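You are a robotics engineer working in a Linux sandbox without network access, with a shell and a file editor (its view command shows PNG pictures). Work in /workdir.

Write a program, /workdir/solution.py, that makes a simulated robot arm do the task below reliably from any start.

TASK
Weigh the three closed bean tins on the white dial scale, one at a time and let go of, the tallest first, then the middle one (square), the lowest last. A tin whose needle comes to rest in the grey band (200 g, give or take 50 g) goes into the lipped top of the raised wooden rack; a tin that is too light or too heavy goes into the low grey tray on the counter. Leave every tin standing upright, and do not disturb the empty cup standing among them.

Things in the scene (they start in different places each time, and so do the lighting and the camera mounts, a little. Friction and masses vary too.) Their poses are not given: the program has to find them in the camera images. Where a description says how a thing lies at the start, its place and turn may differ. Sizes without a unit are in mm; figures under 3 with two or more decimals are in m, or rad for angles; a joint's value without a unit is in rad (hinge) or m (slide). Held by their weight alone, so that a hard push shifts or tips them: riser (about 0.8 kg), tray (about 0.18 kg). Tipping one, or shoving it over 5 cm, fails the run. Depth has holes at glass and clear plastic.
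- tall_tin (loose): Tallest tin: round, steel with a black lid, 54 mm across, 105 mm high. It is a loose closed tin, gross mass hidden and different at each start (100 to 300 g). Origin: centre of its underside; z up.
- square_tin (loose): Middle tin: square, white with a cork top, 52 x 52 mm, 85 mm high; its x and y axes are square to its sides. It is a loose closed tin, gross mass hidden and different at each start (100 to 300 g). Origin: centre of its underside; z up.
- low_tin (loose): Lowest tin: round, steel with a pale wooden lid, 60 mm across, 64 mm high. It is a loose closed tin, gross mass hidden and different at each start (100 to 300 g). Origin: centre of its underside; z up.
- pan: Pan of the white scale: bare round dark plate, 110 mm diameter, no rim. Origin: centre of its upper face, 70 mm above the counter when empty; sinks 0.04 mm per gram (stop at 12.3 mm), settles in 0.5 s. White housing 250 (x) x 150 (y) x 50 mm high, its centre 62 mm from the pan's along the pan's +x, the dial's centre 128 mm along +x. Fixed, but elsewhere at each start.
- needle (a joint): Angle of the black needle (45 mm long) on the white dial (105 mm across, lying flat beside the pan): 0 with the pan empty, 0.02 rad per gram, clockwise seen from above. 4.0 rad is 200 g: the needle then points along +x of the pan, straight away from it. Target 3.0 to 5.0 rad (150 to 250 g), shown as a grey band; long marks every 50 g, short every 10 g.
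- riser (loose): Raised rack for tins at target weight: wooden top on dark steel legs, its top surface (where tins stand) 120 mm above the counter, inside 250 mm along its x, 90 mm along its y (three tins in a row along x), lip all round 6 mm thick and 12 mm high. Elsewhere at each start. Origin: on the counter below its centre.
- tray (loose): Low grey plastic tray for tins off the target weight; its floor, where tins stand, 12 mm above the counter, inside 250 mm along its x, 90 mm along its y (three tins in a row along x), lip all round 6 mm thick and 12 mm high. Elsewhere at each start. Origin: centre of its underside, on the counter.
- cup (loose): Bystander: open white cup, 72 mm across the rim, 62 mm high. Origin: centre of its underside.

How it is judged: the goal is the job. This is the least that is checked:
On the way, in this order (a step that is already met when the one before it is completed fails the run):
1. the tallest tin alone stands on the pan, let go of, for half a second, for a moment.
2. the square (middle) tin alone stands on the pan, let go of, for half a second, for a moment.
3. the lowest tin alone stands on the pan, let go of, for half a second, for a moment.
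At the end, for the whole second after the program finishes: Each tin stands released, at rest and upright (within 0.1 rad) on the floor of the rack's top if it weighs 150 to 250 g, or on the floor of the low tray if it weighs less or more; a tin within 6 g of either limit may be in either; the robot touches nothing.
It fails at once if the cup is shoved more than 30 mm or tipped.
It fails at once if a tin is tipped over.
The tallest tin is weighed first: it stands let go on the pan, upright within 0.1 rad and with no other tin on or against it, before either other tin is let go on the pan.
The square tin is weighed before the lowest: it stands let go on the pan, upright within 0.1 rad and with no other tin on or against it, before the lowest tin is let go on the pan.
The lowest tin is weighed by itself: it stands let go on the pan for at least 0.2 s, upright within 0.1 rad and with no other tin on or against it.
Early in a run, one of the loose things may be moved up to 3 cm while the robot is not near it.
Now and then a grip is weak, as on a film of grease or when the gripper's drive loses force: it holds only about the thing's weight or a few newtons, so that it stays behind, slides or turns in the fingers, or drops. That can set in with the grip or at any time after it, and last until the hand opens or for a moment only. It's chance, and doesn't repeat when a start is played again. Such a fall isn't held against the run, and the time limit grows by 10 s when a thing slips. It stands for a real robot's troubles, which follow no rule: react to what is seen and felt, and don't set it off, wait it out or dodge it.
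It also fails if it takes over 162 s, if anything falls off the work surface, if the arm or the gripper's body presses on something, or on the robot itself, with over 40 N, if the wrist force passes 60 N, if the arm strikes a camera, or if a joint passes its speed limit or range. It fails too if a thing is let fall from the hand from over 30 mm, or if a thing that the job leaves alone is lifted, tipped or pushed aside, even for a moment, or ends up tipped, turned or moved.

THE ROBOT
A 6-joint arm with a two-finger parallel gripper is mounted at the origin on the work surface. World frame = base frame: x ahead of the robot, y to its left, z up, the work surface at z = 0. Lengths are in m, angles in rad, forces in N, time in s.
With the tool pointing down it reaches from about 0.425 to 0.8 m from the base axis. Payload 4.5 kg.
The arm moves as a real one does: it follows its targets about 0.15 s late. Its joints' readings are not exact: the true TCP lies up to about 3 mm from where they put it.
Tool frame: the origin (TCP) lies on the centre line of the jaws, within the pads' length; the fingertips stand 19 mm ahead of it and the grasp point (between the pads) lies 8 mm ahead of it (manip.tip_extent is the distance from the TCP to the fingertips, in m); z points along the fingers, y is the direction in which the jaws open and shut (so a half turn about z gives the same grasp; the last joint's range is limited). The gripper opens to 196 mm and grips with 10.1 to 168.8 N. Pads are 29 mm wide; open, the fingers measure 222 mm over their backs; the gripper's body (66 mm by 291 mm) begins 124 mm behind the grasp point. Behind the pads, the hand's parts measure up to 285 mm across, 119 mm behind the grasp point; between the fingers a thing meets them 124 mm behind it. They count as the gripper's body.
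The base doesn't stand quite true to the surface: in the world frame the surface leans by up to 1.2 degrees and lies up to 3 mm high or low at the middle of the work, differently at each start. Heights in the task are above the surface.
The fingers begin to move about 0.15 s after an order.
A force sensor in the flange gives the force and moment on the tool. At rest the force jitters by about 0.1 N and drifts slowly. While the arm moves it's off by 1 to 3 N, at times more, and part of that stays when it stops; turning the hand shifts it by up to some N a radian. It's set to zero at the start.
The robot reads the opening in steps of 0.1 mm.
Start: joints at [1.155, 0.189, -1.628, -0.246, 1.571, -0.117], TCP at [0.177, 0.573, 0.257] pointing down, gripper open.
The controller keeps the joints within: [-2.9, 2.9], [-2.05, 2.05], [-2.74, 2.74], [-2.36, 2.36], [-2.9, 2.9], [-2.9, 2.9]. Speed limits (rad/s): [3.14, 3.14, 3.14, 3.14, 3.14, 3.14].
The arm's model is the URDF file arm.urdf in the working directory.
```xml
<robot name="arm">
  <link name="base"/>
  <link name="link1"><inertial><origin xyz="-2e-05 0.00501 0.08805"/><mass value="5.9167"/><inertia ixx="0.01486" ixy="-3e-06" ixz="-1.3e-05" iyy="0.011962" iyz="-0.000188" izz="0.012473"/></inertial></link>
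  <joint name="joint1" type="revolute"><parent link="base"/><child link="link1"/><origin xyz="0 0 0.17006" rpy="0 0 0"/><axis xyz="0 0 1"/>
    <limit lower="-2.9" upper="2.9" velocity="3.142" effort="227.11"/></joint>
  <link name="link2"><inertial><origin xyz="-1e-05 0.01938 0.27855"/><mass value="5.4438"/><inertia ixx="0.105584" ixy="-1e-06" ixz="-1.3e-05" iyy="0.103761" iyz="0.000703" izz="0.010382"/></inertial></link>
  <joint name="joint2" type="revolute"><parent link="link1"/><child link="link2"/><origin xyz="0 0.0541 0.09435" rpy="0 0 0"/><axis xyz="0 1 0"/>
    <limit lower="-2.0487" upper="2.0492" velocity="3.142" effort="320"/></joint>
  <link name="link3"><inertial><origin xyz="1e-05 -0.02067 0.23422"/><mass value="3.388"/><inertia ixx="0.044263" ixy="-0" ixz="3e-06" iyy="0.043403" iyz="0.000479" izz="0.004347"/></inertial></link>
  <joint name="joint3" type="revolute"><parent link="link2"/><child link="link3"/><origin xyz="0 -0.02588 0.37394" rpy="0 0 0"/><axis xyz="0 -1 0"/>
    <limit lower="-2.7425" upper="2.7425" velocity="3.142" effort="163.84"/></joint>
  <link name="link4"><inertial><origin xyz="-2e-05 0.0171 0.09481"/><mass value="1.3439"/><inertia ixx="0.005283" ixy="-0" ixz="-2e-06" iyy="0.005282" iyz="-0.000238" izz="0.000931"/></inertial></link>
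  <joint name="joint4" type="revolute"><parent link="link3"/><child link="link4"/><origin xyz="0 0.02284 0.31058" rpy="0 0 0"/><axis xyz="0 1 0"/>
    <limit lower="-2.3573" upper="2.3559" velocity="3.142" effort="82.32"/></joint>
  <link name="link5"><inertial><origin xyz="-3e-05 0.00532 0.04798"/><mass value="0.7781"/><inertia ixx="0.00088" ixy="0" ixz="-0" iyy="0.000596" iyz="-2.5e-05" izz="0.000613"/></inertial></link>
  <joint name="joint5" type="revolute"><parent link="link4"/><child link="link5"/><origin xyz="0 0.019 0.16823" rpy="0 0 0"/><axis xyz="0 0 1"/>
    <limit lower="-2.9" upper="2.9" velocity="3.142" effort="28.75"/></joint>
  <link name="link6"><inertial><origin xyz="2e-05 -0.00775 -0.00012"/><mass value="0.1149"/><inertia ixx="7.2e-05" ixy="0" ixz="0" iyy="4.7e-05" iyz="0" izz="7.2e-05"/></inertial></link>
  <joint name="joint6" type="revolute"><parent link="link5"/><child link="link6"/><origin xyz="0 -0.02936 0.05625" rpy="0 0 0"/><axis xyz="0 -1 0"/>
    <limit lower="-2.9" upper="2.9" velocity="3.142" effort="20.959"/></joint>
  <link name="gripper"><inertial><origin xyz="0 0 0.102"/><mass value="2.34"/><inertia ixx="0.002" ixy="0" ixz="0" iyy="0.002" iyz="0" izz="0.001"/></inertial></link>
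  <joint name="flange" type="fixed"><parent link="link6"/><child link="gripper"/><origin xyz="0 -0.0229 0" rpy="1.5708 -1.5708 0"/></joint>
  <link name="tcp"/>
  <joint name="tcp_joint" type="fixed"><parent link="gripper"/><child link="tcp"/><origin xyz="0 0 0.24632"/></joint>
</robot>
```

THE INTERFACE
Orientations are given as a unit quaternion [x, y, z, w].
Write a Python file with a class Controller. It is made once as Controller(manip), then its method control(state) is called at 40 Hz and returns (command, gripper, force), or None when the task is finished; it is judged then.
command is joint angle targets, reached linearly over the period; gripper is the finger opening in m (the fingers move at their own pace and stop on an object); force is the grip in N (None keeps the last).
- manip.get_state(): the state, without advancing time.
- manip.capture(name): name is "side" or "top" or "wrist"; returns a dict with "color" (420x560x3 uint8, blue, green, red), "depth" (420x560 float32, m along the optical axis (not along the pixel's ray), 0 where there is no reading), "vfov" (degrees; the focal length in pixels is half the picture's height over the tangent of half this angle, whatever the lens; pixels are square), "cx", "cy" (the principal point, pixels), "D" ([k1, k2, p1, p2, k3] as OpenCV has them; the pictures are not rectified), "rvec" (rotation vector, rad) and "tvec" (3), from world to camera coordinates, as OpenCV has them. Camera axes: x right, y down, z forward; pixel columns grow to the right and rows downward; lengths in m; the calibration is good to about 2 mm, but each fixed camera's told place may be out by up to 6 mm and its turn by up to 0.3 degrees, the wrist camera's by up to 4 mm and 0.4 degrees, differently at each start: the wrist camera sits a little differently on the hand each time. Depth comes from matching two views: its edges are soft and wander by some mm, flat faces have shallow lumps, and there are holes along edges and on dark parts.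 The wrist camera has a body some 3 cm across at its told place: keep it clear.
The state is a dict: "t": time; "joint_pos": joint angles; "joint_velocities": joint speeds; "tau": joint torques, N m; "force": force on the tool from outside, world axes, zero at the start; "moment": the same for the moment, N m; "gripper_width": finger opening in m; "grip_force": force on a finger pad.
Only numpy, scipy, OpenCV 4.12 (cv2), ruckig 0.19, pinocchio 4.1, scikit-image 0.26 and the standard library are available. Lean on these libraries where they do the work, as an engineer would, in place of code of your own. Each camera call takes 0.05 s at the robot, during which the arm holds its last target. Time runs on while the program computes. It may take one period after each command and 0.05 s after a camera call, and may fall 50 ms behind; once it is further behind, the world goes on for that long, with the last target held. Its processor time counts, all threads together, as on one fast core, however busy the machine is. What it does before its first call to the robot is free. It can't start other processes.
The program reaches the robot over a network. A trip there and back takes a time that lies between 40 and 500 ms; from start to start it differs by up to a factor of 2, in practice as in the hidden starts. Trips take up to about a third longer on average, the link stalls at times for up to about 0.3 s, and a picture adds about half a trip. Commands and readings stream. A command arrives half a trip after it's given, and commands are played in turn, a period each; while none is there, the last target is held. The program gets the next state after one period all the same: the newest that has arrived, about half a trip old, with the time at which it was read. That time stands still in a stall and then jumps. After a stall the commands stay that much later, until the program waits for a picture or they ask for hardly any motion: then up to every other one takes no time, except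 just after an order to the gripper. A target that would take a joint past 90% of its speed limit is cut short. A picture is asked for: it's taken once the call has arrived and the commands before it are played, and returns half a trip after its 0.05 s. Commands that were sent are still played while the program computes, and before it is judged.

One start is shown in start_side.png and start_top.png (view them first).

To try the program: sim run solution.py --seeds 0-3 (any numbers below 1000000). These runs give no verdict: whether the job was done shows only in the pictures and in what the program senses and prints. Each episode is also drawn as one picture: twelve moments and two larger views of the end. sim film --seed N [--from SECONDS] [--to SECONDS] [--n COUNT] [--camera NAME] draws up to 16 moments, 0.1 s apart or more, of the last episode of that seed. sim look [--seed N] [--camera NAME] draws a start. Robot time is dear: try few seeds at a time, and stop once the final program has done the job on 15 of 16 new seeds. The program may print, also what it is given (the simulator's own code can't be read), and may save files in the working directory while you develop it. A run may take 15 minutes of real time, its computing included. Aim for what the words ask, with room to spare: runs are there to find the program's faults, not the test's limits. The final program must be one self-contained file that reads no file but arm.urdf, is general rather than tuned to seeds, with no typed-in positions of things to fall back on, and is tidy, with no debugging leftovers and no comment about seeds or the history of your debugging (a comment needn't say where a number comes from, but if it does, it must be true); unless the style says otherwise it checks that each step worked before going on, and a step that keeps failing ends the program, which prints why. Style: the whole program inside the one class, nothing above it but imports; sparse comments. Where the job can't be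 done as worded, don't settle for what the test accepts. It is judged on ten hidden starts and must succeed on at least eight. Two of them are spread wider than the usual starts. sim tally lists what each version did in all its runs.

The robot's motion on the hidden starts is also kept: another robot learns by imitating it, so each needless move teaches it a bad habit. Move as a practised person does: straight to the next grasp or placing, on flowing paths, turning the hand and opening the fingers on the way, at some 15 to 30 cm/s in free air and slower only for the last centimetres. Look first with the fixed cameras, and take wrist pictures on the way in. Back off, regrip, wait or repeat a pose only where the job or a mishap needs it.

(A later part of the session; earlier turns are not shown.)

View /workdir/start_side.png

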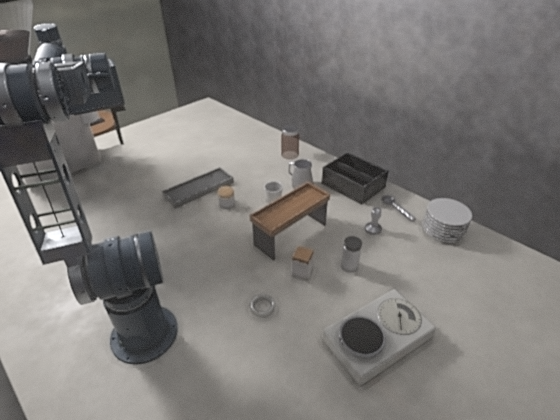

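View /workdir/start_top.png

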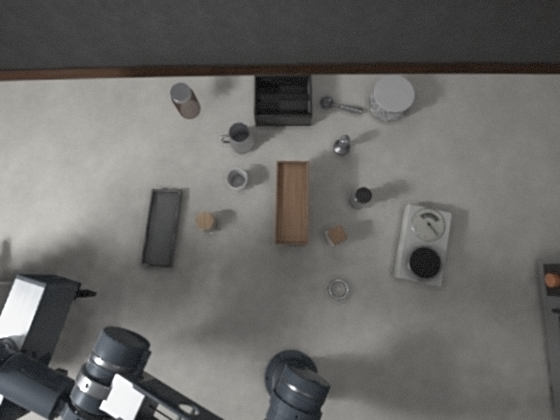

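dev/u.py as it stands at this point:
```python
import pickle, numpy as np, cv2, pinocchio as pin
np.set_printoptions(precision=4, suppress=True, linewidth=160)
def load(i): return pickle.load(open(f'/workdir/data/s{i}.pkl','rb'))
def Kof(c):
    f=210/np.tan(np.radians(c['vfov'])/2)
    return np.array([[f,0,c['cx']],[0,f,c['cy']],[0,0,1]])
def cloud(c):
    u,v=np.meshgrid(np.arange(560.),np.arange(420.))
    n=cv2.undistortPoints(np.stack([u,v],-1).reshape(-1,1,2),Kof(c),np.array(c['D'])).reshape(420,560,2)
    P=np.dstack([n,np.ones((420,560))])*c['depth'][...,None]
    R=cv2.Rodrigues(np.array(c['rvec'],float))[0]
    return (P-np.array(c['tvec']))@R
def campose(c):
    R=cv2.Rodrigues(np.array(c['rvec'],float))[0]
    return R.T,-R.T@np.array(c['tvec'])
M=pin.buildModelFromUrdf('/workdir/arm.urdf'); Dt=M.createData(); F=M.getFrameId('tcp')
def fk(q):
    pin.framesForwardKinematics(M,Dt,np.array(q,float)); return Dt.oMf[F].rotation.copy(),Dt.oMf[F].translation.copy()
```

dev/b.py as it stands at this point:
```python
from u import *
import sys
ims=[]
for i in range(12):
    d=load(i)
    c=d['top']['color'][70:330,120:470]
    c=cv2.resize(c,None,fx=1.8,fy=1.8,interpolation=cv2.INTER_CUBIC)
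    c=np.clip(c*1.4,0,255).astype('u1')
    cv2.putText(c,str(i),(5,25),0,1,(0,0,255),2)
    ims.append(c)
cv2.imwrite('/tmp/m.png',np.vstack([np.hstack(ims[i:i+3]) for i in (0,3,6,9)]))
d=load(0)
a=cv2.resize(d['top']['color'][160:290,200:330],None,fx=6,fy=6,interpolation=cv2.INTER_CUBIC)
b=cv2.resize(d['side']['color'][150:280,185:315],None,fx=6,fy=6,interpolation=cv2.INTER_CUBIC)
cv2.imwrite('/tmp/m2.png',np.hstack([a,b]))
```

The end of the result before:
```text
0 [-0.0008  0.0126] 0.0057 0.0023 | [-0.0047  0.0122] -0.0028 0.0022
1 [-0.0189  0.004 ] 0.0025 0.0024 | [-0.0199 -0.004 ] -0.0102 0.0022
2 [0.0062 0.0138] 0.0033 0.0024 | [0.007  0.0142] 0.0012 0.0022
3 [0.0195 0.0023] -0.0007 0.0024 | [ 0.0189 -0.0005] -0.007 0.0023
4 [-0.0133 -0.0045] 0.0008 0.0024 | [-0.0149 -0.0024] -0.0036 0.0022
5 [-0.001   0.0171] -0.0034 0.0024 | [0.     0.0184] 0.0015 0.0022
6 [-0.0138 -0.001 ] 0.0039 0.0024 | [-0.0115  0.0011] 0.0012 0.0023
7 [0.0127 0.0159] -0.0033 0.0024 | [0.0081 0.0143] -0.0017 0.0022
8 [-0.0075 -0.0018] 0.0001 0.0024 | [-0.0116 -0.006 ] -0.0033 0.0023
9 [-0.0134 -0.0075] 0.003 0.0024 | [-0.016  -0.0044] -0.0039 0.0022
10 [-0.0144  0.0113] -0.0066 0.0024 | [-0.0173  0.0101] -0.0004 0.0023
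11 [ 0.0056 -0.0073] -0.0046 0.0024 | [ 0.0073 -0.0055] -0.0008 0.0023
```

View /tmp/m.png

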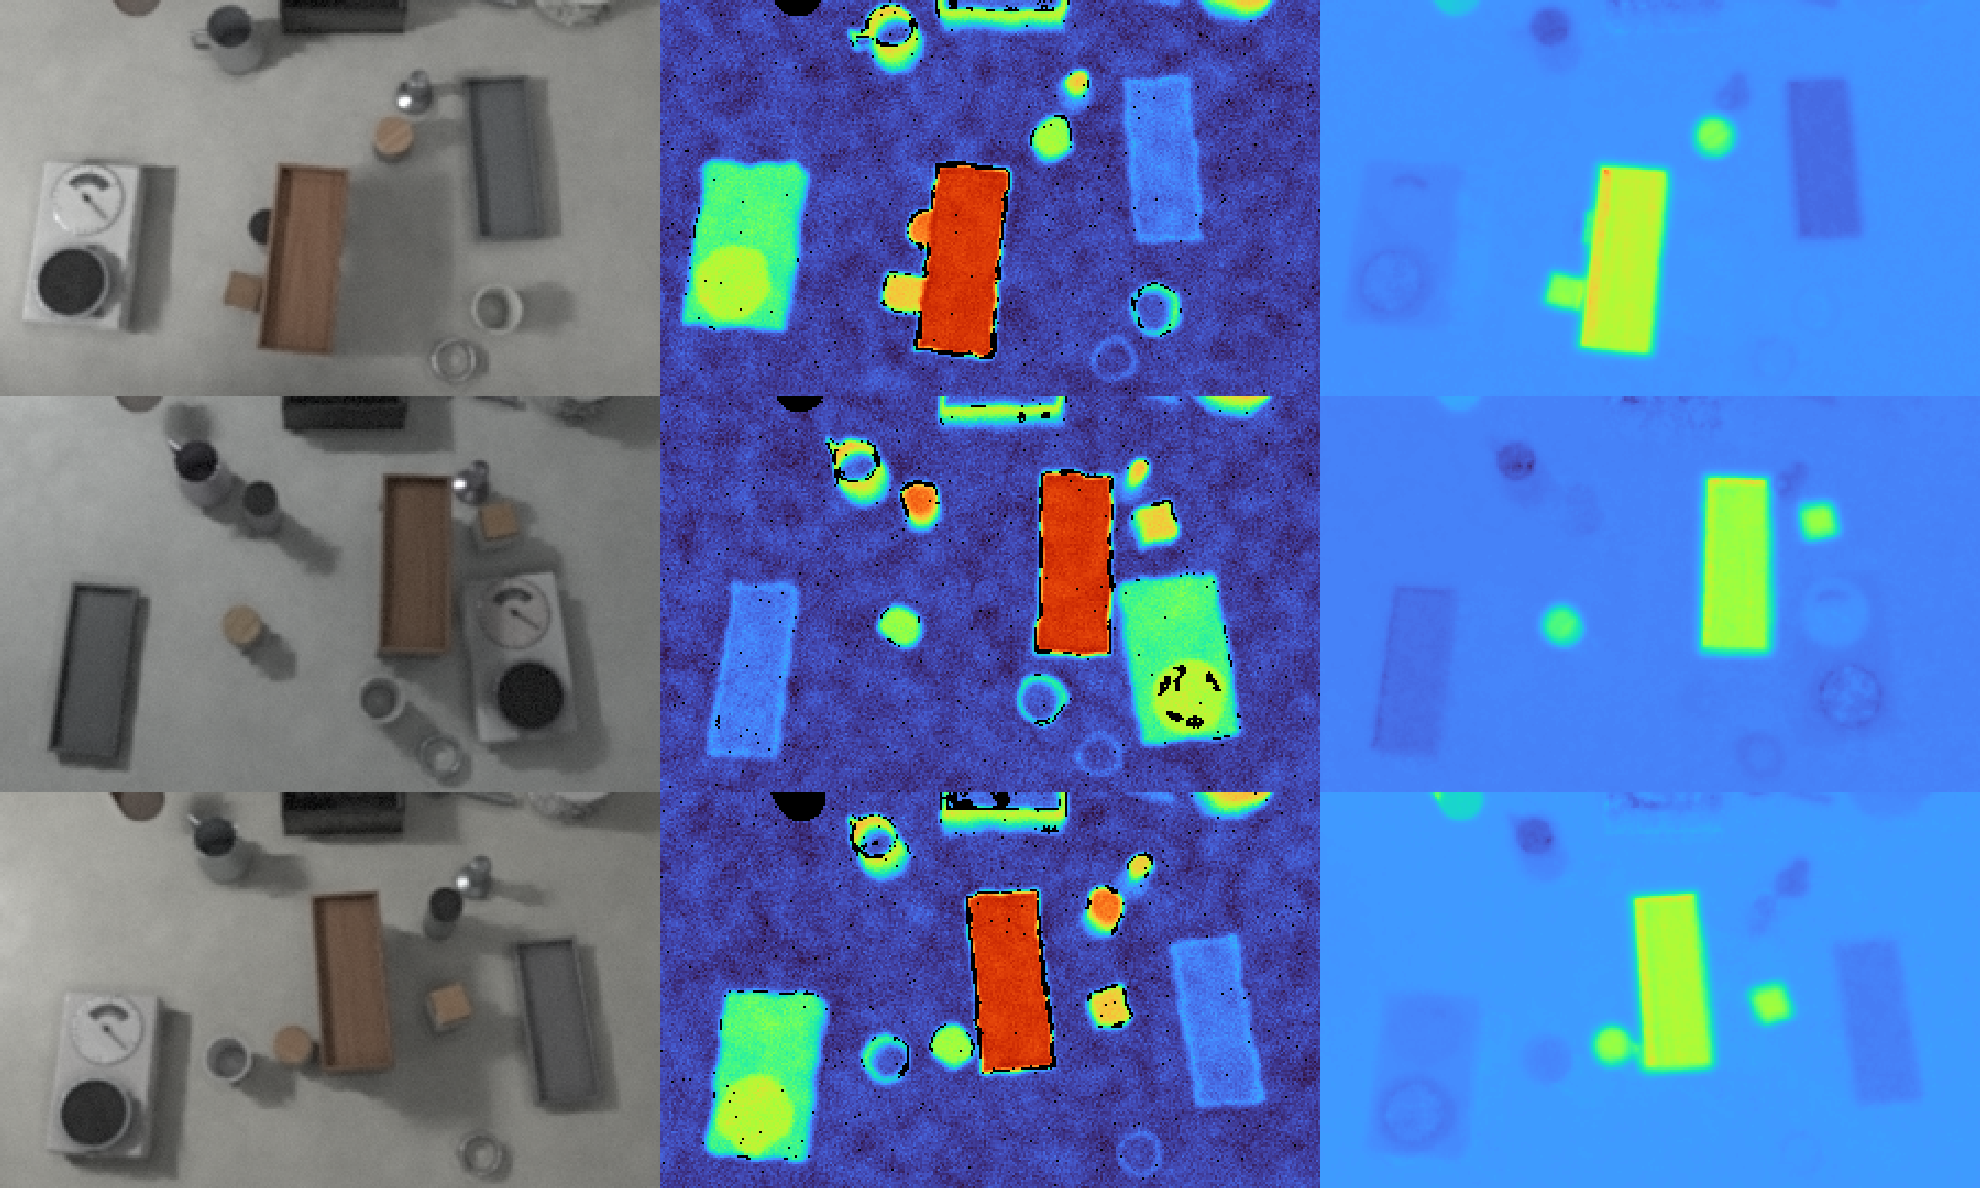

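```bash
cd /workdir/dev; cat > e.py <<'E'
from u import *
for i in range(12):
  d=load(i); Rt,pt=fk(d['state']['joint_pos']); c=d['wrist']
  P=(cloud(c)[c['depth']>0]-pt)@Rt; x,y,z=P.T
  w=d['state']['gripper_width']/2
  body=(z>-.17)&(z<-.135)&(abs(y)<.05)
  pad=(z>-.045)&(z<0)&(abs(x)<.007)&(abs(abs(y)-w)<.008)
  fr=(z>-.06)&(z<-.0)&(abs(abs(y)-w-.007)<.003)
  print(i,np.array([np.median(x[body]),np.median(y[pad&(y>0)]),np.median(y[pad&(y<0)]),np.percentile(x[fr],75), w])*1000, np.polyfit(z[body],x[body],1)[0],np.polyfit(y[body],x[body],1)[0])
E
python3 e.py
```

```text
0 [ 29.9591  99.4758 -96.9411  11.5109  98.262 ] -0.0011363812743395395 0.002068861824036806
1 [  30.8237   95.1294 -100.2077   12.1272   98.262 ] -0.002845641657946063 0.0025717142135817596
2 [ 29.3088  99.2274 -97.0981  11.1126  98.262 ] 0.0012850669753193206 -0.002791384289142127
3 [ 32.4944  98.3022 -97.6918  14.2876  98.262 ] -0.002381362830306015 -0.0003096591960528194
4 [ 33.2155  98.2361 -97.4706  15.0455  98.262 ] -0.002612806976696907 0.0038369365342650836
5 [ 34.9079 100.1234 -97.0509  16.5331  98.262 ] -0.0014450358108304812 -0.0038466126547903475
6 [ 31.9888  99.8379 -96.5971  13.5755  98.262 ] -0.002606181191449247 0.0006710053135410827
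7 [ 32.0823  97.6623 -99.1157  13.2811  98.262 ] -0.0032402813103973973 0.0039269698375444684
8 [ 31.3016  97.6362 -99.0125  12.9017  98.262 ] 0.001555515955227645 -0.0038669036281779147
9 [ 31.7977 100.1551 -96.2306  13.8686  98.262 ] 0.0034010546924610864 0.0002232166060440125
10 [  30.024    95.9955 -100.2994   11.5648   98.262 ] -0.0008526786930849072 0.0016693123159355991
11 [ 28.9928 100.3842 -96.568   10.5454  98.262 ] -0.0011816093735896253 -0.00011336005832970446
```

```bash
cd /workdir; cat > solution.py <<'E'
from types import SimpleNamespace

import cv2
import numpy as np
import pinocchio as pin
import ruckig
from scipy.optimize import least_squares
from scipy.spatial.transform import Rotation


class Controller:
    """Weighs the tins in turn and sorts them into the rack or the tray.

    Everything is planned in a frame levelled to the counter. A hand pose is (x, y, z, yaw, lean):
    the point midway between the fingertips, the heading of the hand's camera side, and how far
    the hand leans to that side. The job is a generator that yields one command per period.
    """

    class Failed(Exception):
        pass

    class Slipped(Exception):
        pass

    DT = 0.025
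    SPEED, RISE_SPEED, NEAR_SPEED, TOUCH_SPEED, SPIN = 0.28, 0.2, 0.15, 0.015, 1.3
    GRIP = 30.0
    MARGIN = 0.035
    TRIES = 5
    TINS = ("tall", "square", "low")
    # length, width, height of the top, depth of the coloured part below the top, round?, colour
    SHAPES = {
        "tall": (0.054, 0.054, 0.105, 0.008, True, "dark"),
        "square": (0.052, 0.052, 0.085, 0.008, False, "wood"),
        "low": (0.060, 0.060, 0.064, 0.008, True, "wood"),
        "pan": (0.104, 0.104, 0.070, 0.0, True, "dark"),
        "scale": (0.250, 0.150, 0.050, 0.0, False, "any"),
        "rack": (0.262, 0.102, 0.132, 0.022, False, "wood"),
        "tray": (0.262, 0.102, 0.024, 0.024, False, "grey"),
    }
    LIP = 0.012

    def __init__(self, manip):
        self.manip = manip
        self.model = pin.buildModelFromUrdf("arm.urdf")
        self.data = self.model.createData()
        self.tcp = self.model.getFrameId("tcp")
        self.things = {
            name: SimpleNamespace(name=name, length=s[0], width=s[1], height=s[2], skirt=s[3], round=s[4],
                                  colour=s[5], xy=None, yaw=0.0, base=0.0)
            for name, s in self.SHAPES.items()}
        self.level, self.origin = np.eye(3), np.zeros(3)
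        self.camera_shift = np.zeros(3)
        self.rays = {}
        self.clutter = np.empty((0, 3))
        self.held = None
        self.job = self.run()

    def control(self, state):
        self.state = state
        try:
            return next(self.job, None)
        except self.Failed as why:
            print(f"stopped: {why}")
            return None

    # ---- the job

    def run(self):
        self.survey()
        for name in self.TINS:
            yield from self.sort(self.things[name])
        yield from self.follow(self.pose + self.ramp(self.hover(self.pose) - self.pose, self.RISE_SPEED))
        yield from self.wait(0.3)
        print("all three tins weighed and sorted")

    def sort(self, tin):
        grams, on_pan = None, False
        for _ in range(self.TRIES):
            try:
                yield from self.pick(tin)
                if grams is None:
                    yield from self.put(tin, self.things["pan"])
                    grams = yield from self.weigh(tin)
                    yield from self.regrip(tin)
                home = self.things["rack" if 150 <= grams <= 250 else "tray"]
                yield from self.put(tin, home)
                self.confirm(tin, self.look("wrist"))
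                print(f"{tin.name} tin: {grams:.0f} g, in the {home.name}")
                return
            except self.Slipped as why:
                print(f"{tin.name} tin: {why}")
                yield from self.recover(tin)
        raise self.Failed(f"the {tin.name} tin was not sorted in {self.TRIES} tries")

    def pick(self, tin):
        grasp, opening = self.plan_grasp(tin)
        for _ in range(3):
            yield from self.travel(self.hover(grasp, opening), opening)
            view = self.look("wrist")
            self.locate(self.things["rack"], view, 0.04, needed=False)
            if not self.locate(tin, view, 0.05, needed=False):
                raise self.Slipped("not where it was expected")
            self.update_clutter(view)
            grasp, opening = self.plan_grasp(tin, self.pose)
            if np.abs(grasp[3:] - self.pose[3:]).max() < 0.35:
                break
        self.opening = opening
        if (yield from self.follow(self.descent(grasp), guard=10.0)):
            raise self.Slipped("the fingers met something on the way in")
        yield from self.close(tin)
        yield from self.slide_out(tin)

    def put(self, tin, onto):
        yield from self.travel(self.hover(self.plan_place(tin, onto)))
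        view = self.look("wrist")
        self.measure_hold(tin, view)
        self.locate(onto, view, 0.04)
        goal = self.plan_place(tin, onto, self.pose)
        if onto.name == "pan":
            # The pan gives 4 mm under the lightest tin, so no search for contact is needed.
            yield from self.follow(self.descent(goal - [0, 0, 0.004, 0, 0]), guard=8.0)
        else:
            yield from self.touch_down(goal)
        tin.xy = self.held_frame(self.pose)[1][:2]
        tin.yaw, tin.base = self.pose[3], self.floor(onto)
        yield from self.release(tin)

    def weigh(self, tin):
        upright = self.grasp_pose(tin, self.pose[3], 0.0)
        if abs(self.pose[4]) > 0.12:
            yield from self.follow(self.pose + self.ramp(upright - self.pose, self.NEAR_SPEED))
        yield from self.wait(0.5)
        last = None
        for _ in range(8):
            view = self.look("wrist")
            grams = self.read_dial(view)
            if grams is not None and last is not None and abs(grams - last) < 2:
                tin.base -= 4e-5 * grams
                self.confirm(tin, view)
                return grams
            last = grams
            yield from self.wait(0.05)
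        raise self.Failed("the needle could not be read at rest")

    def regrip(self, tin):
        turn = self.wrap(tin.yaw - self.pose[3], np.pi / 2)
        if not tin.round and abs(turn) > 0.2:
            goal = self.grasp_pose(tin, self.pose[3] + turn, 0.0)
            yield from self.follow(self.pose + self.ramp(goal - self.pose, self.NEAR_SPEED))
        yield from self.close(tin)

    def confirm(self, tin, view):
        if not self.locate(tin, view, 0.02, needed=False):
            raise self.Slipped("does not stand where it was put")

    def recover(self, tin):
        self.held = None
        self.opening = tin.width + 0.04
        yield from self.wait(0.4)
        view = self.look("wrist")
        if not self.locate(tin, view, 0.06, needed=False):
            raise self.Failed(f"the {tin.name} tin cannot be found")

    # ---- the hand

    def close(self, tin):
        self.opening = 0.0
        for tick in range(100):
            before = self.state["gripper_width"]
            yield from self.wait(self.DT)
            width = self.state["gripper_width"]
            if width < tin.width - 0.008:
                raise self.Slipped("the fingers closed on nothing")
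            if tick > 8 and abs(width - before) < 3e-4 and self.state["grip_force"] > 0.5 * self.GRIP:
                break
        foot = (np.r_[tin.xy, tin.base] - self.pose[:3]) @ self.rotation(self.pose)
        self.held = SimpleNamespace(tin=tin, foot=foot * [1, 0, 1], lean=self.pose[4], width=width)

    def release(self, tin):
        square_on = tin.round or self.held.width < tin.width + 0.004
        self.opening = (tin.width if square_on else np.hypot(tin.width, tin.length)) + 0.024
        self.held = None
        for _ in range(80):
            yield from self.wait(self.DT)
            if self.state["gripper_width"] > self.opening - 0.008:
                return
        raise self.Failed("the fingers do not open")

    def touch_down(self, goal):
        path = self.descent(goal + [0, 0, 0.005, 0, 0])
        start, steps = len(path) - 12, int(0.016 / self.TOUCH_SPEED / self.DT)
        creep = np.outer(np.arange(steps), [0, 0, -self.TOUCH_SPEED * self.DT, 0, 0])
        path = self.overlay([(0, path), (start, creep)])
        if not (yield from self.follow(path[:start], guard=10.0)):
            if not (yield from self.follow(path[start:], guard=4.0)):
                raise self.Failed("no floor was felt under the tin")

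    def slide_out(self, tin):
        """Draws a tin sideways from under the rack's edge, if it cannot rise where it stands."""
        points = self.obstacles(tin, self.pose[:2], 0.35)
        points = points[points[:, 2] > tin.base + 0.01]
        low = points[points[:, 2] < tin.base + tin.height - 0.01]
        lifts = np.outer(np.linspace(0, 0.1, 5), [0, 0, 1, 0, 0])

        def cost(shift):
            room = min(self.clearance(self.pose + shift + lift, points) for lift in lifts)
            if shift.any():
                room = min(room, self.clearance(self.pose + shift / 2, low))
            return 10 * max(0.007 - room, 0)

        headings = np.arange(12) * np.pi / 6
        shifts = [np.zeros(5)] + [np.array([d * np.cos(a), d * np.sin(a), 0.001, 0, 0])
                                  for d in np.arange(0.008, 0.08, 0.008) for a in headings]
        shift = self.cheapest([(0.5 * np.linalg.norm(s), s) for s in shifts], cost)
        if shift.any():
            yield from self.follow(self.pose + self.ramp(shift, self.NEAR_SPEED))

    # ---- planning

    @staticmethod
    def wrap(angle, period=2 * np.pi):
        return (angle + period / 2) % period - period / 2

    @staticmethod
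    def cheapest(options, extra_cost):
        best, best_cost = None, np.inf
        for cost, option in sorted(options, key=lambda o: o[0]):
            if cost >= best_cost:
                break
            cost += extra_cost(option)
            if cost < best_cost:
                best, best_cost = option, cost
        return best

    @staticmethod
    def crowding(room):
        return 4 * (max(0.016 - room, 0) / 0.016) ** 2 if room > 0 else np.inf

    def floor(self, onto):
        return onto.height if onto.name == "pan" else onto.height - self.LIP

    def grasp_pose(self, tin, yaw, lean, cover=0.55):
        pose = np.r_[tin.xy, tin.base + (1 - cover) * tin.height + 0.018, yaw, lean]
        pose[:3] += 0.018 * self.rotation(pose)[:, 2]
        return pose

    def plan_grasp(self, tin, near=None):
        points = self.obstacles(tin, tin.xy, 0.3)
        outward = np.arctan2(tin.xy[1], tin.xy[0])
        liked = np.clip((self.pose[3] + self.things["pan"].yaw) / 2, outward - 1, outward + 1)
        liked, liked_lean = (liked, 0.0) if near is None else near[3:]
        if tin.round:
            yaws = liked + np.arange(-24, 25) * np.pi / 12
        else:
            yaws = tin.yaw + np.arange(-36, 37) * np.pi / 12
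        options = []
        for yaw in yaws[np.abs(yaws - outward) < 2.5]:
            skew = 0.0 if tin.round else abs(self.wrap(yaw - tin.yaw, np.pi / 2))
            across = tin.width * (np.cos(skew) + np.sin(skew))
            for lean in (0.0, 0.25, 0.5, 0.7, 0.85):
                cost = 0.4 * abs(yaw - liked) + lean + 0.5 * abs(lean - liked_lean) + (skew > 0.01) + skew
                for gap in (0.016, 0.011, 0.007):
                    for cover in (0.55, 0.4):
                        options.append((cost + self.crowding(gap + 0.002) + 2 * (0.55 - cover),
                                        (yaw, lean, cover, across + 2 * gap)))

        def cost(option):
            pose = self.grasp_pose(tin, *option[:3])
            crowded = self.crowding(self.clearance(pose, points, option[3]))
            return crowded if np.isinf(crowded) or self.reachable(pose) else np.inf

        best = self.cheapest(options, cost)
        if best is None:
            raise self.Failed(f"there is no room for the fingers round the {tin.name} tin")
        return self.grasp_pose(tin, *best[:3]), best[3]

    def plan_place(self, tin, onto, near=None):
        axis = np.array([np.cos(onto.yaw), np.sin(onto.yaw)])
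        if onto.name == "pan":
            spots, turns = [onto.xy], np.linspace(-1.5, 1.5, 13)
        else:
            spots, turns = [onto.xy + s * axis for s in (-0.078, 0.0, 0.078)], np.linspace(-1.57, 1.57, 13)
            others = [t.xy for t in map(self.things.get, self.TINS) if t is not tin]
            spots = [s for s in spots if all(np.linalg.norm(s - xy) > 0.055 for xy in others)]
        points = self.obstacles(tin, onto.xy, 0.4)
        points = points[points[:, 2] > self.floor(onto) + self.LIP + 0.008]
        opening = self.held.width + 0.024
        options = []
        for spot in spots:
            for turn in turns:
                pose = np.r_[spot, self.floor(onto), onto.yaw + turn, self.held.lean]
                pose[:3] -= self.rotation(pose) @ self.held.foot
                change = np.abs(pose - self.pose)
                if near is not None:
                    cost = 10 * np.linalg.norm(change[:2]) + change[3]
                else:
                    cost = 0.5 * np.linalg.norm(change[:2]) + 0.3 * change[3] + 0.4 * max(abs(turn) - 0.6, 0)
                    cost += 0.0 if onto.name == "pan" else 0.4 * abs(turn) + 0.2 * np.allclose(spot, onto.xy)
                options.append((cost, pose))

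        def cost(pose):
            hand = min(self.clearance(p, points, opening, load=False) for p in (pose, pose * [1, 1, 1, 1, 0]))
            return self.crowding(hand - 0.004) if self.reachable(pose) else np.inf

        best = self.cheapest(options, cost)
        if best is None:
            raise self.Failed(f"there is no room to put the {tin.name} tin on the {onto.name}")
        return best

    def way_out(self, pose):
        return np.r_[[0, 0, 1] if self.held else -self.rotation(pose)[:, 2], 0, 0]

    def hover(self, pose, opening=None):
        points = self.obstacles(self.held and self.held.tin, pose[:2], 0.35)
        for back in np.arange(0.04, 0.25, 0.01):
            above = pose + back * self.way_out(pose)
            if self.clearance(above, points, opening) > 0.03:
                break
        return above

    def held_frame(self, pose):
        upright = self.rotation([0, 0, 0, pose[3], pose[4] - self.held.lean])
        return upright, pose[:3] + self.rotation(pose) @ self.held.foot

    def clearance(self, pose, points, opening=None, load=True):
        """Least distance from the points to the hand and its tin, each drawn out backwards."""
        if not len(points):
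            return np.inf
        if opening is None:
            opening = self.held.width if self.held else self.opening
        x, y, z = ((points - pose[:3]) @ self.rotation(pose)).T
        side = np.abs(y)
        fingers = np.maximum(np.maximum(np.abs(x) - 0.0145, side - opening / 2 - 0.013), z)
        body = np.maximum(np.maximum(np.abs(x) - 0.036, side - 0.15), z + 0.126)
        camera = np.maximum(np.maximum(np.abs(x - 0.05) - 0.055, side - 0.06), z + 0.22)
        room = min(fingers.min(), body.min(), camera.min())
        if self.held and load:
            turn, foot = self.held_frame(pose)
            x, y, z = ((points - foot) @ turn).T
            wide = np.hypot(x, y) if self.held.tin.round else np.maximum(np.abs(x), np.abs(y))
            room = min(room, np.maximum(wide - self.held.width / 2, z).min())
        return room

    def obstacles(self, but, centre, radius):
        points = [self.clutter, self.outline(self.things["rack"])]
        points += [self.outline(self.things[name]) for name in self.TINS if self.things[name] is not but]
        points = np.vstack(points)
        return points[np.linalg.norm(points[:, :2] - centre, axis=1) < radius]

    def outline(self, thing):
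        a, b = thing.length / 2, thing.width / 2
        x, y = (g.ravel() for g in np.meshgrid(np.linspace(-a, a, int(a / 0.004)), np.linspace(-b, b, int(b / 0.004))))
        rim = np.maximum(np.abs(x) / a, np.abs(y) / b)
        if thing.round:
            x, y = np.array([x, y]) * rim * a / np.maximum(np.hypot(x, y), 1e-9)
        layers = [(thing.height, rim < 2)]
        for z in np.arange(thing.height - 0.012, 0.01, -0.012):
            legs = thing.name == "rack" and z < 0.105
            layers.append((z, np.abs(x) > a - 0.014 if legs else rim > 0.99))
        points = np.vstack([np.c_[x[keep], y[keep], np.full(keep.sum(), z)] for z, keep in layers])
        return Rotation.from_euler("z", thing.yaw).apply(points) + np.r_[thing.xy, thing.base]

    # ---- motion

    def ramp(self, change, speed):
        """Jerk-limited offsets from zero to change, one per period."""
        size = max(np.linalg.norm(change[:3]) / speed, np.abs(change[3:]).max() / self.SPIN)
        if size < 1e-4:
            return change[None]
        given, course = ruckig.InputParameter(1), ruckig.Trajectory(1)
        given.target_position, given.max_velocity, given.max_acceleration, given.max_jerk = [size], [1], [3.5], [20]
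        ruckig.Ruckig(1).calculate(given, course)
        times = np.linspace(0, course.duration, int(course.duration / self.DT) + 2)[1:]
        return np.outer([course.at_time(t)[0][0] / size for t in times], change)

    @staticmethod
    def overlay(parts):
        ticks = np.arange(max(start + len(part) for start, part in parts))
        return sum(part[np.clip(ticks - start, 0, len(part) - 1)] * (ticks >= start)[:, None] for start, part in parts)

    def travel(self, goal, opening=None):
        """Up, across and down as one arc: as low, and as rounded, as the things on the way allow."""
        start, up = self.pose, np.array([0, 0, 1.0, 0, 0])
        flat = (goal - start) * [1, 1, 0, 1, 1]
        points = self.obstacles(self.held and self.held.tin, start[:2] + flat[:2] / 2,
                                np.linalg.norm(flat[:2]) / 2 + 0.25)
        points = points[points[:, 2] > min(start[2], goal[2]) - 0.12]

        def free(poses):
            for pose in poses:
                away = min(np.linalg.norm((pose - end) * [1, 1, 0, 0.06, 0.06]) for end in (start, goal))
                if away > 0.003 and self.clearance(pose, points) < min(self.MARGIN, 0.8 * away):
                    return False
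            return True

        across = self.ramp(flat, self.SPEED)
        for top in max(start[2], goal[2]) + np.arange(0, 0.25, 0.015):
            if free(start + (top - start[2]) * up + across[::4]):
                break
        rise, fall = self.ramp((top - start[2]) * up, self.RISE_SPEED), self.ramp((goal[2] - top) * up, self.RISE_SPEED)
        for lead in range(0, len(rise) + 3, 3):
            if free(start + self.overlay([(0, rise), (lead, across)])[:len(rise):2]):
                break
        for tail in range(0, len(fall) + 3, 3):
            drop = max(lead + len(across) + tail - len(fall), len(rise) // 2)
            path = start + self.overlay([(0, rise), (lead, across), (drop, fall)])
            if free(path[drop::2]):
                break
        half = max(len(rise), len(path) // 2)
        yield from self.follow(path[:half])
        self.opening = opening or self.opening
        yield from self.follow(path[half:])

    def descent(self, goal):
        """The last stretch to the goal; any sideways correction is done early in it."""
        way = self.way_out(goal)
        along = way * (way @ (goal - self.pose))
        aside, down = self.ramp(goal - self.pose - along, self.NEAR_SPEED), self.ramp(along, self.NEAR_SPEED)
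        return self.pose + self.overlay([(0, aside), (max(len(aside) - 16, 0), down)])

    def follow(self, path, guard=np.inf):
        """Plays a path; stops and returns True if the tool is pushed up harder than guard."""
        rest = self.state["force"][2]
        for pose in path:
            if self.state["force"][2] - rest > guard:
                self.pose = np.r_[self.pose[:2], max(self.measured_pose()[2], self.pose[2]), self.pose[3:]]
                return True
            if self.held and self.state["gripper_width"] < self.held.tin.width - 0.008:
                raise self.Slipped("slipped out of the fingers")
            self.pose = pose
            self.q = self.solve(pose, self.q, 2)[0]
            self.q_gap *= 0.95
            yield self.q + self.q_gap, self.opening, self.GRIP
        return False

    def wait(self, seconds):
        yield from self.follow([self.pose] * round(seconds / self.DT))

    # ---- kinematics

    @staticmethod
    def rotation(pose):
        cy, sy, cl, sl = np.cos(pose[3]), np.sin(pose[3]), np.cos(pose[4]), np.sin(pose[4])
        return np.array([[cy * cl, sy, -cy * sl], [sy * cl, -cy, -sy * sl], [-sl, 0, -cl]])

    def forward(self, q):
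        pin.framesForwardKinematics(self.model, self.data, q)
        frame = self.data.oMf[self.tcp]
        return frame.rotation.copy(), frame.translation + self.manip.tip_extent * frame.rotation[:, 2]

    def measured_pose(self):
        turn, tip = self.forward(np.asarray(self.state["joint_pos"]))
        turn = self.level.T @ turn
        return np.r_[(tip - self.origin) @ self.level, np.arctan2(turn[1, 0], turn[0, 0]), -np.arcsin(turn[2, 0])]

    def solve(self, pose, q, rounds):
        turn, tip = self.level @ self.rotation(pose), self.level @ pose[:3] + self.origin
        target = tip - self.manip.tip_extent * turn[:, 2]
        for _ in range(rounds):
            jacobian = pin.computeFrameJacobian(self.model, self.data, q, self.tcp, pin.LOCAL_WORLD_ALIGNED)
            frame = pin.updateFramePlacement(self.model, self.data, self.tcp)
            error = np.r_[target - frame.translation, pin.log3(turn @ frame.rotation.T)]
            step = np.linalg.solve(jacobian.T @ jacobian + 1e-6 * np.eye(6), jacobian.T @ error)
            q = q + step / max(1.0, np.abs(step).max() / 0.4)
        return q, np.linalg.norm(error)

    def reachable(self, pose):
        outward = np.arctan2(pose[1], pose[0])
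        q, error = self.solve(pose, np.r_[outward, self.q_start[1:5], outward - pose[3]], 10)
        return error < 1e-3 and q[2] < -0.4 and (np.abs(q) < self.model.upperPositionLimit - 0.06).all()

    # ---- seeing

    def survey(self):
        self.q = self.q_start = np.array(self.state["joint_pos"])
        self.opening = self.state["gripper_width"]
        self.calibrate_wrist()
        view = self.look("top")
        normal = np.r_[-view.plane[:2], 1]
        self.level = Rotation.align_vectors([normal], [[0, 0, 1]])[0].as_matrix()
        self.origin = np.array([0, 0, view.plane[2]])
        self.pose = self.measured_pose()
        self.q = self.solve(self.pose, self.q, 5)[0]
        self.q_gap = self.q_start - self.q
        for name in ("rack", "tray", "scale") + self.TINS:
            self.search(self.things[name], view)
        scale, pan = self.things["scale"], self.things["pan"]
        pan.xy = scale.xy
        self.locate(pan, view, 0.08)
        away = scale.xy - pan.xy
        pan.yaw = scale.yaw + np.pi * np.round((np.arctan2(away[1], away[0]) - scale.yaw) / np.pi)
        for name in ("rack", "tray"):
            self.things[name].yaw = self.wrap(self.things[name].yaw, np.pi)
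        self.update_clutter(view)

    def capture(self, name):
        shot = self.manip.capture(name)
        rows, cols = shot["depth"].shape
        focal = rows / 2 / np.tan(np.radians(shot["vfov"]) / 2)
        lens, bend = np.array([[focal, 0, shot["cx"]], [0, focal, shot["cy"]], [0, 0, 1]]), np.array(shot["D"], float)
        if name not in self.rays:
            pixels = np.mgrid[:cols, :rows].T.reshape(-1, 1, 2).astype(np.float32)
            flat = cv2.undistortPoints(pixels, lens, bend).reshape(rows, cols, 2)
            self.rays[name] = np.dstack([flat, np.ones((rows, cols), np.float32)])
        turn = cv2.Rodrigues(np.array(shot["rvec"], float))[0].T
        return SimpleNamespace(name=name, colour=shot["color"], depth=shot["depth"], lens=lens, bend=bend, turn=turn,
                               eye=-turn @ np.ravel(shot["tvec"]), local=self.rays[name] * shot["depth"][..., None])

    @staticmethod
    def transform(points, turn, shift):
        return cv2.transform(points, np.c_[turn, shift])

    def calibrate_wrist(self):
        """Finds where the camera really sits from the parts of the hand that it sees."""
        view = self.capture("wrist")
        turn, tip = self.forward(self.q)
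        self.mount = turn.T @ view.turn, (view.eye - tip) @ turn
        x, y, z = self.transform(view.local, *self.mount)[view.depth > 0].T
        body = (np.abs(z + 0.17) < 0.018) & (np.abs(y) < 0.05)
        pads = (np.abs(z + 0.04) < 0.022) & (np.abs(x) < 0.007) & (np.abs(np.abs(y) - self.opening / 2) < 0.008)
        middle = (np.median(y[pads & (y > 0)]) + np.median(y[pads & (y < 0)])) / 2
        self.camera_shift = np.nan_to_num([0.033 - np.median(x[body]), -middle, 0])

    def look(self, name):
        """A picture with its points in the counter's frame, levelled by the counter it shows."""
        view = self.capture(name)
        view.hand = np.zeros(view.depth.shape, bool)
        if name == "wrist":
            view.eye = view.eye + view.turn @ self.mount[0].T @ self.camera_shift
            view.in_hand = self.transform(view.local, self.mount[0], self.mount[1] + self.camera_shift)
            view.hand = self.hand_mask(view)
        view.turn, view.eye = self.level.T @ view.turn, (view.eye - self.origin) @ self.level
        sample = self.transform(view.local[::5, ::5], view.turn, view.eye)
        bare = (view.depth[::5, ::5] > 0) & (np.abs(sample[..., 2]) < 0.03) & (np.hypot(*sample[..., :2].T).T < 0.9)
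        sample, tones = sample[bare], view.colour[::5, ::5][bare]
        terms = np.c_[sample[:, :2], np.ones(len(sample))]
        view.plane = np.array([0, 0, np.median(sample[:, 2]) if name != "wrist" else np.percentile(sample[:, 2], 30)])
        for band in (0.015, 0.007, 0.005, 0.004) if name != "wrist" else (0.006, 0.004, 0.003):
            keep = np.abs(terms @ view.plane - sample[:, 2]) < band
            view.plane = np.linalg.lstsq(terms[keep], sample[keep, 2], rcond=None)[0]
        view.white = np.median(tones[keep], axis=0).astype(np.float32)
        tilt = Rotation.align_vectors([np.r_[-view.plane[:2], 1]], [[0, 0, 1]])[0].as_matrix()
        anchor = np.array([0, 0, view.plane[2]])
        if name == "wrist":
            rise = view.plane @ np.r_[self.pose[:2], 1]
            self.origin = self.origin + rise * self.level[:, 2]
            self.pose = self.pose - [0, 0, rise, 0, 0]
            anchor = np.r_[self.pose[:2], rise]
        view.turn, view.eye = tilt.T @ view.turn, (view.eye - anchor) @ tilt + anchor * [1, 1, 0]
        view.points = self.transform(view.local, view.turn, view.eye)
        nearest = cv2.erode(np.where(view.depth > 0, view.depth, 9).astype(np.float32), np.ones((3, 3), np.uint8))
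        view.solid = (view.depth > 0) & (view.depth - nearest < 0.003 + 0.007 * view.depth) & ~view.hand
        return view

    def hand_mask(self, view):
        x, y, z = view.in_hand[..., 0], view.in_hand[..., 1], view.in_hand[..., 2]
        side = np.abs(y) - self.state["gripper_width"] / 2
        mask = (z < -0.11) | ((z < 0.003) & (np.abs(x) < 0.02) & (side > -0.004) & (side < 0.018))
        if self.held:
            mask |= (z < self.held.foot[2] + 0.01) & (side < 0.004) & (np.abs(x - self.held.foot[0] / 2) < 0.06)
        mask = (mask & (view.depth > 0)).astype(np.uint8)
        return cv2.dilate(cv2.morphologyEx(mask, cv2.MORPH_OPEN, np.ones((3, 3), np.uint8)), np.ones((9, 9), np.uint8)) > 0

    @staticmethod
    def rectify(view, images, centre, z, cells, step):
        """Resamples images onto a level square at height z: columns along x, rows along y."""
        corner = np.r_[centre - cells * step, z]
        to_camera = view.turn.T @ np.c_[[step, 0, 0], [0, step, 0], corner - view.eye]
        maps = cv2.initUndistortRectifyMap(view.lens, view.bend, np.linalg.inv(to_camera), np.eye(3),
                                           (2 * cells + 1,) * 2, cv2.CV_32FC1)
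        return [cv2.remap(image, *maps, cv2.INTER_LINEAR if image.ndim == 3 else cv2.INTER_NEAREST) for image in images]

    def evidence(self, thing, view, centre, cells, step):
        """+1 where the thing's top seems to be, -1 where it cannot be, 0 where the view is blocked."""
        top = thing.base + thing.height
        kind = np.where(view.hand, 0, np.where(view.solid, 2, 1)).astype(np.uint8)
        colour, z, kind = self.rectify(view, (view.colour, view.points[..., 2], kind), centre, top, cells, step)
        blue, green, red = cv2.split(cv2.GaussianBlur(colour.astype(np.float32), (3, 3), 0) / view.white)
        warmth = (red - blue) / (red + blue + 0.1)
        match = np.clip({"wood": (warmth - 0.14) / 0.08, "dark": (0.52 - green) / 0.15,
                         "grey": (-0.02 - warmth) / 0.015, "any": np.ones_like(z)}[thing.colour], -1, 1)
        lowest, highest = {"rack": (0.021, 0.01), "tray": (0.017, 0.008), "scale": (0.02, 0.03)}.get(thing.name, (0.009, 0.009))
        level, above = (kind == 2) & (z > top - lowest) & (z < top + highest), (kind == 2) & (z > top + highest)
        reach = 0 if thing.colour == "any" else max(round(0.006 / step), 1)
        disc = cv2.getStructuringElement(cv2.MORPH_ELLIPSE, (2 * reach + 1,) * 2)
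        beside, hidden = (cv2.dilate(m.astype(np.uint8), disc) > 0 for m in (level, above))
        score = np.where(beside, match, np.where(kind == 1, np.minimum(match, 0.2), -1))
        score[(kind == 0) | (hidden & ~level)] = 0
        return score.astype(np.float32)

    def stencil(self, thing, view, centre, yaw, step):
        """The thing's coloured silhouette as it appears on the level of its top."""
        a, b = thing.length / 2, thing.width / 2
        angles = np.linspace(0, 2 * np.pi, 32)
        rim = a * np.c_[np.cos(angles), np.sin(angles)] if thing.round else np.array([[a, b], [-a, b], [-a, -b], [a, -b]])
        rim = rim @ np.array([[np.cos(yaw), np.sin(yaw)], [-np.sin(yaw), np.cos(yaw)]])
        share = thing.skirt / (view.eye[2] - thing.base - thing.height + thing.skirt)
        rim = np.vstack([rim, rim + share * (view.eye[:2] - centre - rim)])
        half = self.stencil_cells(thing, step)
        fine = np.zeros((4 * (2 * half + 1),) * 2, np.uint8)
        corners = np.round(((rim / step + half) * 4 + 1.5) * 16).astype(np.int32)
        cv2.fillConvexPoly(fine, cv2.convexHull(corners), 255, shift=4)
        return cv2.resize(fine, None, fx=0.25, fy=0.25, interpolation=cv2.INTER_AREA).astype(np.float32) / 255

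    @staticmethod
    def stencil_cells(thing, step):
        return int(((thing.length if thing.round else np.hypot(thing.length, thing.width)) / 2 + 0.008) / step)

    def match(self, thing, view, centre, reach, yaws, step, stay=0.0):
        """Best place and yaw within reach of centre, with the share of the top that is seen there."""
        span = round(reach / step)
        score = self.evidence(thing, view, centre, span + self.stencil_cells(thing, step), step)
        offsets = (np.mgrid[:2 * span + 1, :2 * span + 1].T - span) * step
        pull = stay * np.linalg.norm(offsets, axis=2)
        best = (-np.inf, centre, thing.yaw)
        for yaw in yaws:
            stencil = self.stencil(thing, view, centre, yaw, step)
            fit = cv2.matchTemplate(score, stencil / stencil.sum(), cv2.TM_CCORR)
            fit = cv2.GaussianBlur(fit, (5, 5), 0) - pull
            _, peak, _, (col, row) = cv2.minMaxLoc(fit)
            if peak > best[0]:
                best = (peak, centre + offsets[row, col], yaw)
        return best

    def search(self, thing, view):
        period = np.pi / 2 if thing.length == thing.width else np.pi
        yaws = [0.0] if thing.round else np.arange(0, period, 0.2)
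        step = 0.004 if thing.name in self.TINS else 0.008
        _, thing.xy, thing.yaw = self.match(thing, view, view.eye[:2] + [0.2, 0], 0.6, yaws, step)
        self.locate(thing, view, 0.015)

    def locate(self, thing, view, reach, needed=True):
        small = thing.length < 0.2
        turns = [0.0] if thing.round else np.linspace(-0.75, 0.75, 19) if small else np.linspace(-0.12, 0.12, 13)
        seen, xy, yaw = self.match(thing, view, thing.xy, reach, thing.yaw + np.array(turns),
                                   0.001 if small else 0.002, stay=0.3)
        thing.seen = seen
        if seen > 0.15:
            thing.xy, thing.yaw = xy, yaw
        elif needed:
            raise self.Failed(f"the {thing.name} is not seen by the {view.name} camera")
        return seen > 0.15

    def update_clutter(self, view):
        """Keeps points of everything but the tins and the rack: adds what is seen, drops what is seen through."""
        if len(self.clutter):
            local = (self.clutter - view.eye) @ view.turn
            pixels = cv2.projectPoints(local, np.zeros(3), np.zeros(3), view.lens, view.bend)[0][:, 0]
            inside = (pixels > 0).all(1) & (pixels < view.depth.shape[::-1]).all(1) & (np.abs(local[:, :2]).max(1) < local[:, 2])
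            col, row = pixels[inside].astype(int).T
            nearest = cv2.erode(np.where(view.hand, 0, view.depth), np.ones((3, 3), np.uint8))
            inside[inside] = nearest[row, col] > local[inside, 2] + 0.015
            self.clutter = self.clutter[~inside]
        stride = 2 if view.name == "wrist" else 1
        points = view.points[::stride, ::stride][view.solid[::stride, ::stride]]
        points = points[(points[:, 2] > 0.011) & (points[:, 2] < 0.2)]
        points = points[np.abs(np.hypot(points[:, 0], points[:, 1]) - 0.62) < 0.38]
        for name in self.TINS + ("rack",):
            thing = self.things[name]
            x, y, _ = np.abs(Rotation.from_euler("z", -thing.yaw).apply(points - np.r_[thing.xy, 0])).T
            beyond = np.hypot(x, y) - thing.width / 2 if thing.round else np.maximum(x - thing.length / 2, y - thing.width / 2)
            points = points[(beyond > 0.01) | (points[:, 2] < thing.base + 0.004)]
        points = np.vstack([points, self.clutter])
        cells = np.floor(points / 0.006).astype(int) @ [1 << 24, 1 << 12, 1]
        self.clutter = points[np.unique(cells, return_index=True)[1]]

    def measure_hold(self, tin, view):
        """Fits the tin's side-on outline to the points between the fingers, in case it slid or turned."""
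        points = view.in_hand[::2, ::2][view.depth[::2, ::2] > 0]
        x, y, z = points.T
        points = points[(np.abs(y) < 0.008) & (z > -0.1) & (z < self.held.foot[2] + 0.01) & (np.abs(x) < 0.07)]
        guess = np.array([self.held.foot[0], self.held.foot[2], self.held.lean])
        self.hold_points = points

    def read_dial(self, view):
        pan = self.things["pan"]
        centre = pan.xy + 0.128 * np.array([np.cos(pan.yaw), np.sin(pan.yaw)])
        grey = self.rectify(view, [view.colour], centre, 0.053, 70, 0.001)[0].mean(axis=2).astype(np.float32)
        ink = 1 - grey / np.maximum(cv2.morphologyEx(grey, cv2.MORPH_CLOSE, np.ones((15, 15), np.uint8)), 1)
        hub = np.array(cv2.minMaxLoc(cv2.GaussianBlur(ink, (0, 0), 3)[55:86, 55:86])[3]) + 55.0
        rays = cv2.warpPolar(ink, (40, 720), tuple(hub), 40, cv2.INTER_LINEAR)[:, 12:].mean(axis=1)
        needle = rays.argmax() * np.pi / 360
        away = centre + (hub - 70) * 0.001 - pan.xy
        return (4.0 - self.wrap(needle - np.arctan2(away[1], away[0]))) / 0.02
E
cat > dev/off.py <<'E'
import sys,os,time; sys.path.insert(0,'/workdir'); sys.path.insert(0,'/workdir/dev'); os.chdir('/workdir')
from u import *
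from solution import Controller
class Fake:
    tip_extent=.019
    def __init__(s,d): s.d=d
    def capture(s,n): return s.d[n]
def draw(c,view,ctr=(.55,0),cells=300,step=.002):
    ctr=np.array(ctr)
    im=c.rectify(view,[view.colour],ctr,0.0,cells,step)[0]; im=np.clip(im*1.2,0,255).astype('u1')
    def px(p): return ((p[:,:2]-ctr)/step+cells).astype(int)
    for p,z in zip(px(c.clutter),c.clutter[:,2]): cv2.circle(im,tuple(p),0,(255,int(z*1500),0))
    for n,t in c.things.items():
        o=c.outline(t); o=o[o[:,2]==o[:,2].max()]
        cv2.polylines(im,[cv2.convexHull(px(o))],True,(0,0,255))
    return im
if __name__=='__main__':
  ims=[]
  for i in range(12):
    d=load(i); c=Controller(Fake(d)); c.state=d['state']
    t=time.process_time(); c.survey(); t=time.process_time()-t
    print(i,round(t,2),len(c.clutter),{n:round(t.seen,2) for n,t in c.things.items()},c.camera_shift)
    c.level=np.eye(3); c.origin=np.zeros(3); v=c.look('top')
    im=draw(c,v)
    for n in c.TINS:
        t=time.process_time()
        try:
            g,o=c.plan_grasp(c.things[n]); print('   ',n,g,round(o,3),'clear',round(c.clearance(g,c.obstacles(c.things[n],g[:2],.3),o),3),round(time.process_time()-t,3))
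            R=c.rotation(g)
            for s in (-1,1):
                b=np.array([[x,s*y,0] for x,y in ((-.0145,o/2),(.0145,o/2),(.0145,o/2+.013),(-.0145,o/2+.013))])@R.T+g[:3]
                cv2.polylines(im,[((b[:,:2]-[.55,0])/.002+300).astype(int)],True,(0,255,0))
        except c.Failed as e: print('   ',e)
        c.things[n].xy=np.array([2.,2])
    ims.append(np.rot90(im[40:560,140:500])[:,::-1][::-1][::-1].copy())
  cv2.imwrite('/tmp/m.png',np.vstack([np.hstack(ims[i:i+3]) for i in (0,3,6,9)]))
E
OMP_NUM_THREADS=1 OPENBLAS_NUM_THREADS=1 python3 dev/off.py
```

```text
Traceback (most recent call last):
  File "/workdir/dev/off.py", line 21, in <module>
    t=time.process_time(); c.survey(); t=time.process_time()-t
                           ~~~~~~~~^^
  File "/workdir/solution.py", line 487, in survey
    self.search(self.things[name], view)
    ~~~~~~~~~~~^^^^^^^^^^^^^^^^^^^^^^^^^
  File "/workdir/solution.py", line 631, in search
    self.locate(thing, view, 0.015)
    ~~~~~~~~~~~^^^^^^^^^^^^^^^^^^^^
  File "/workdir/solution.py", line 642, in locate
    raise self.Failed(f"the {thing.name} is not seen by the {view.name} camera")
solution.Controller.Failed: the square is not seen by the top camera
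```

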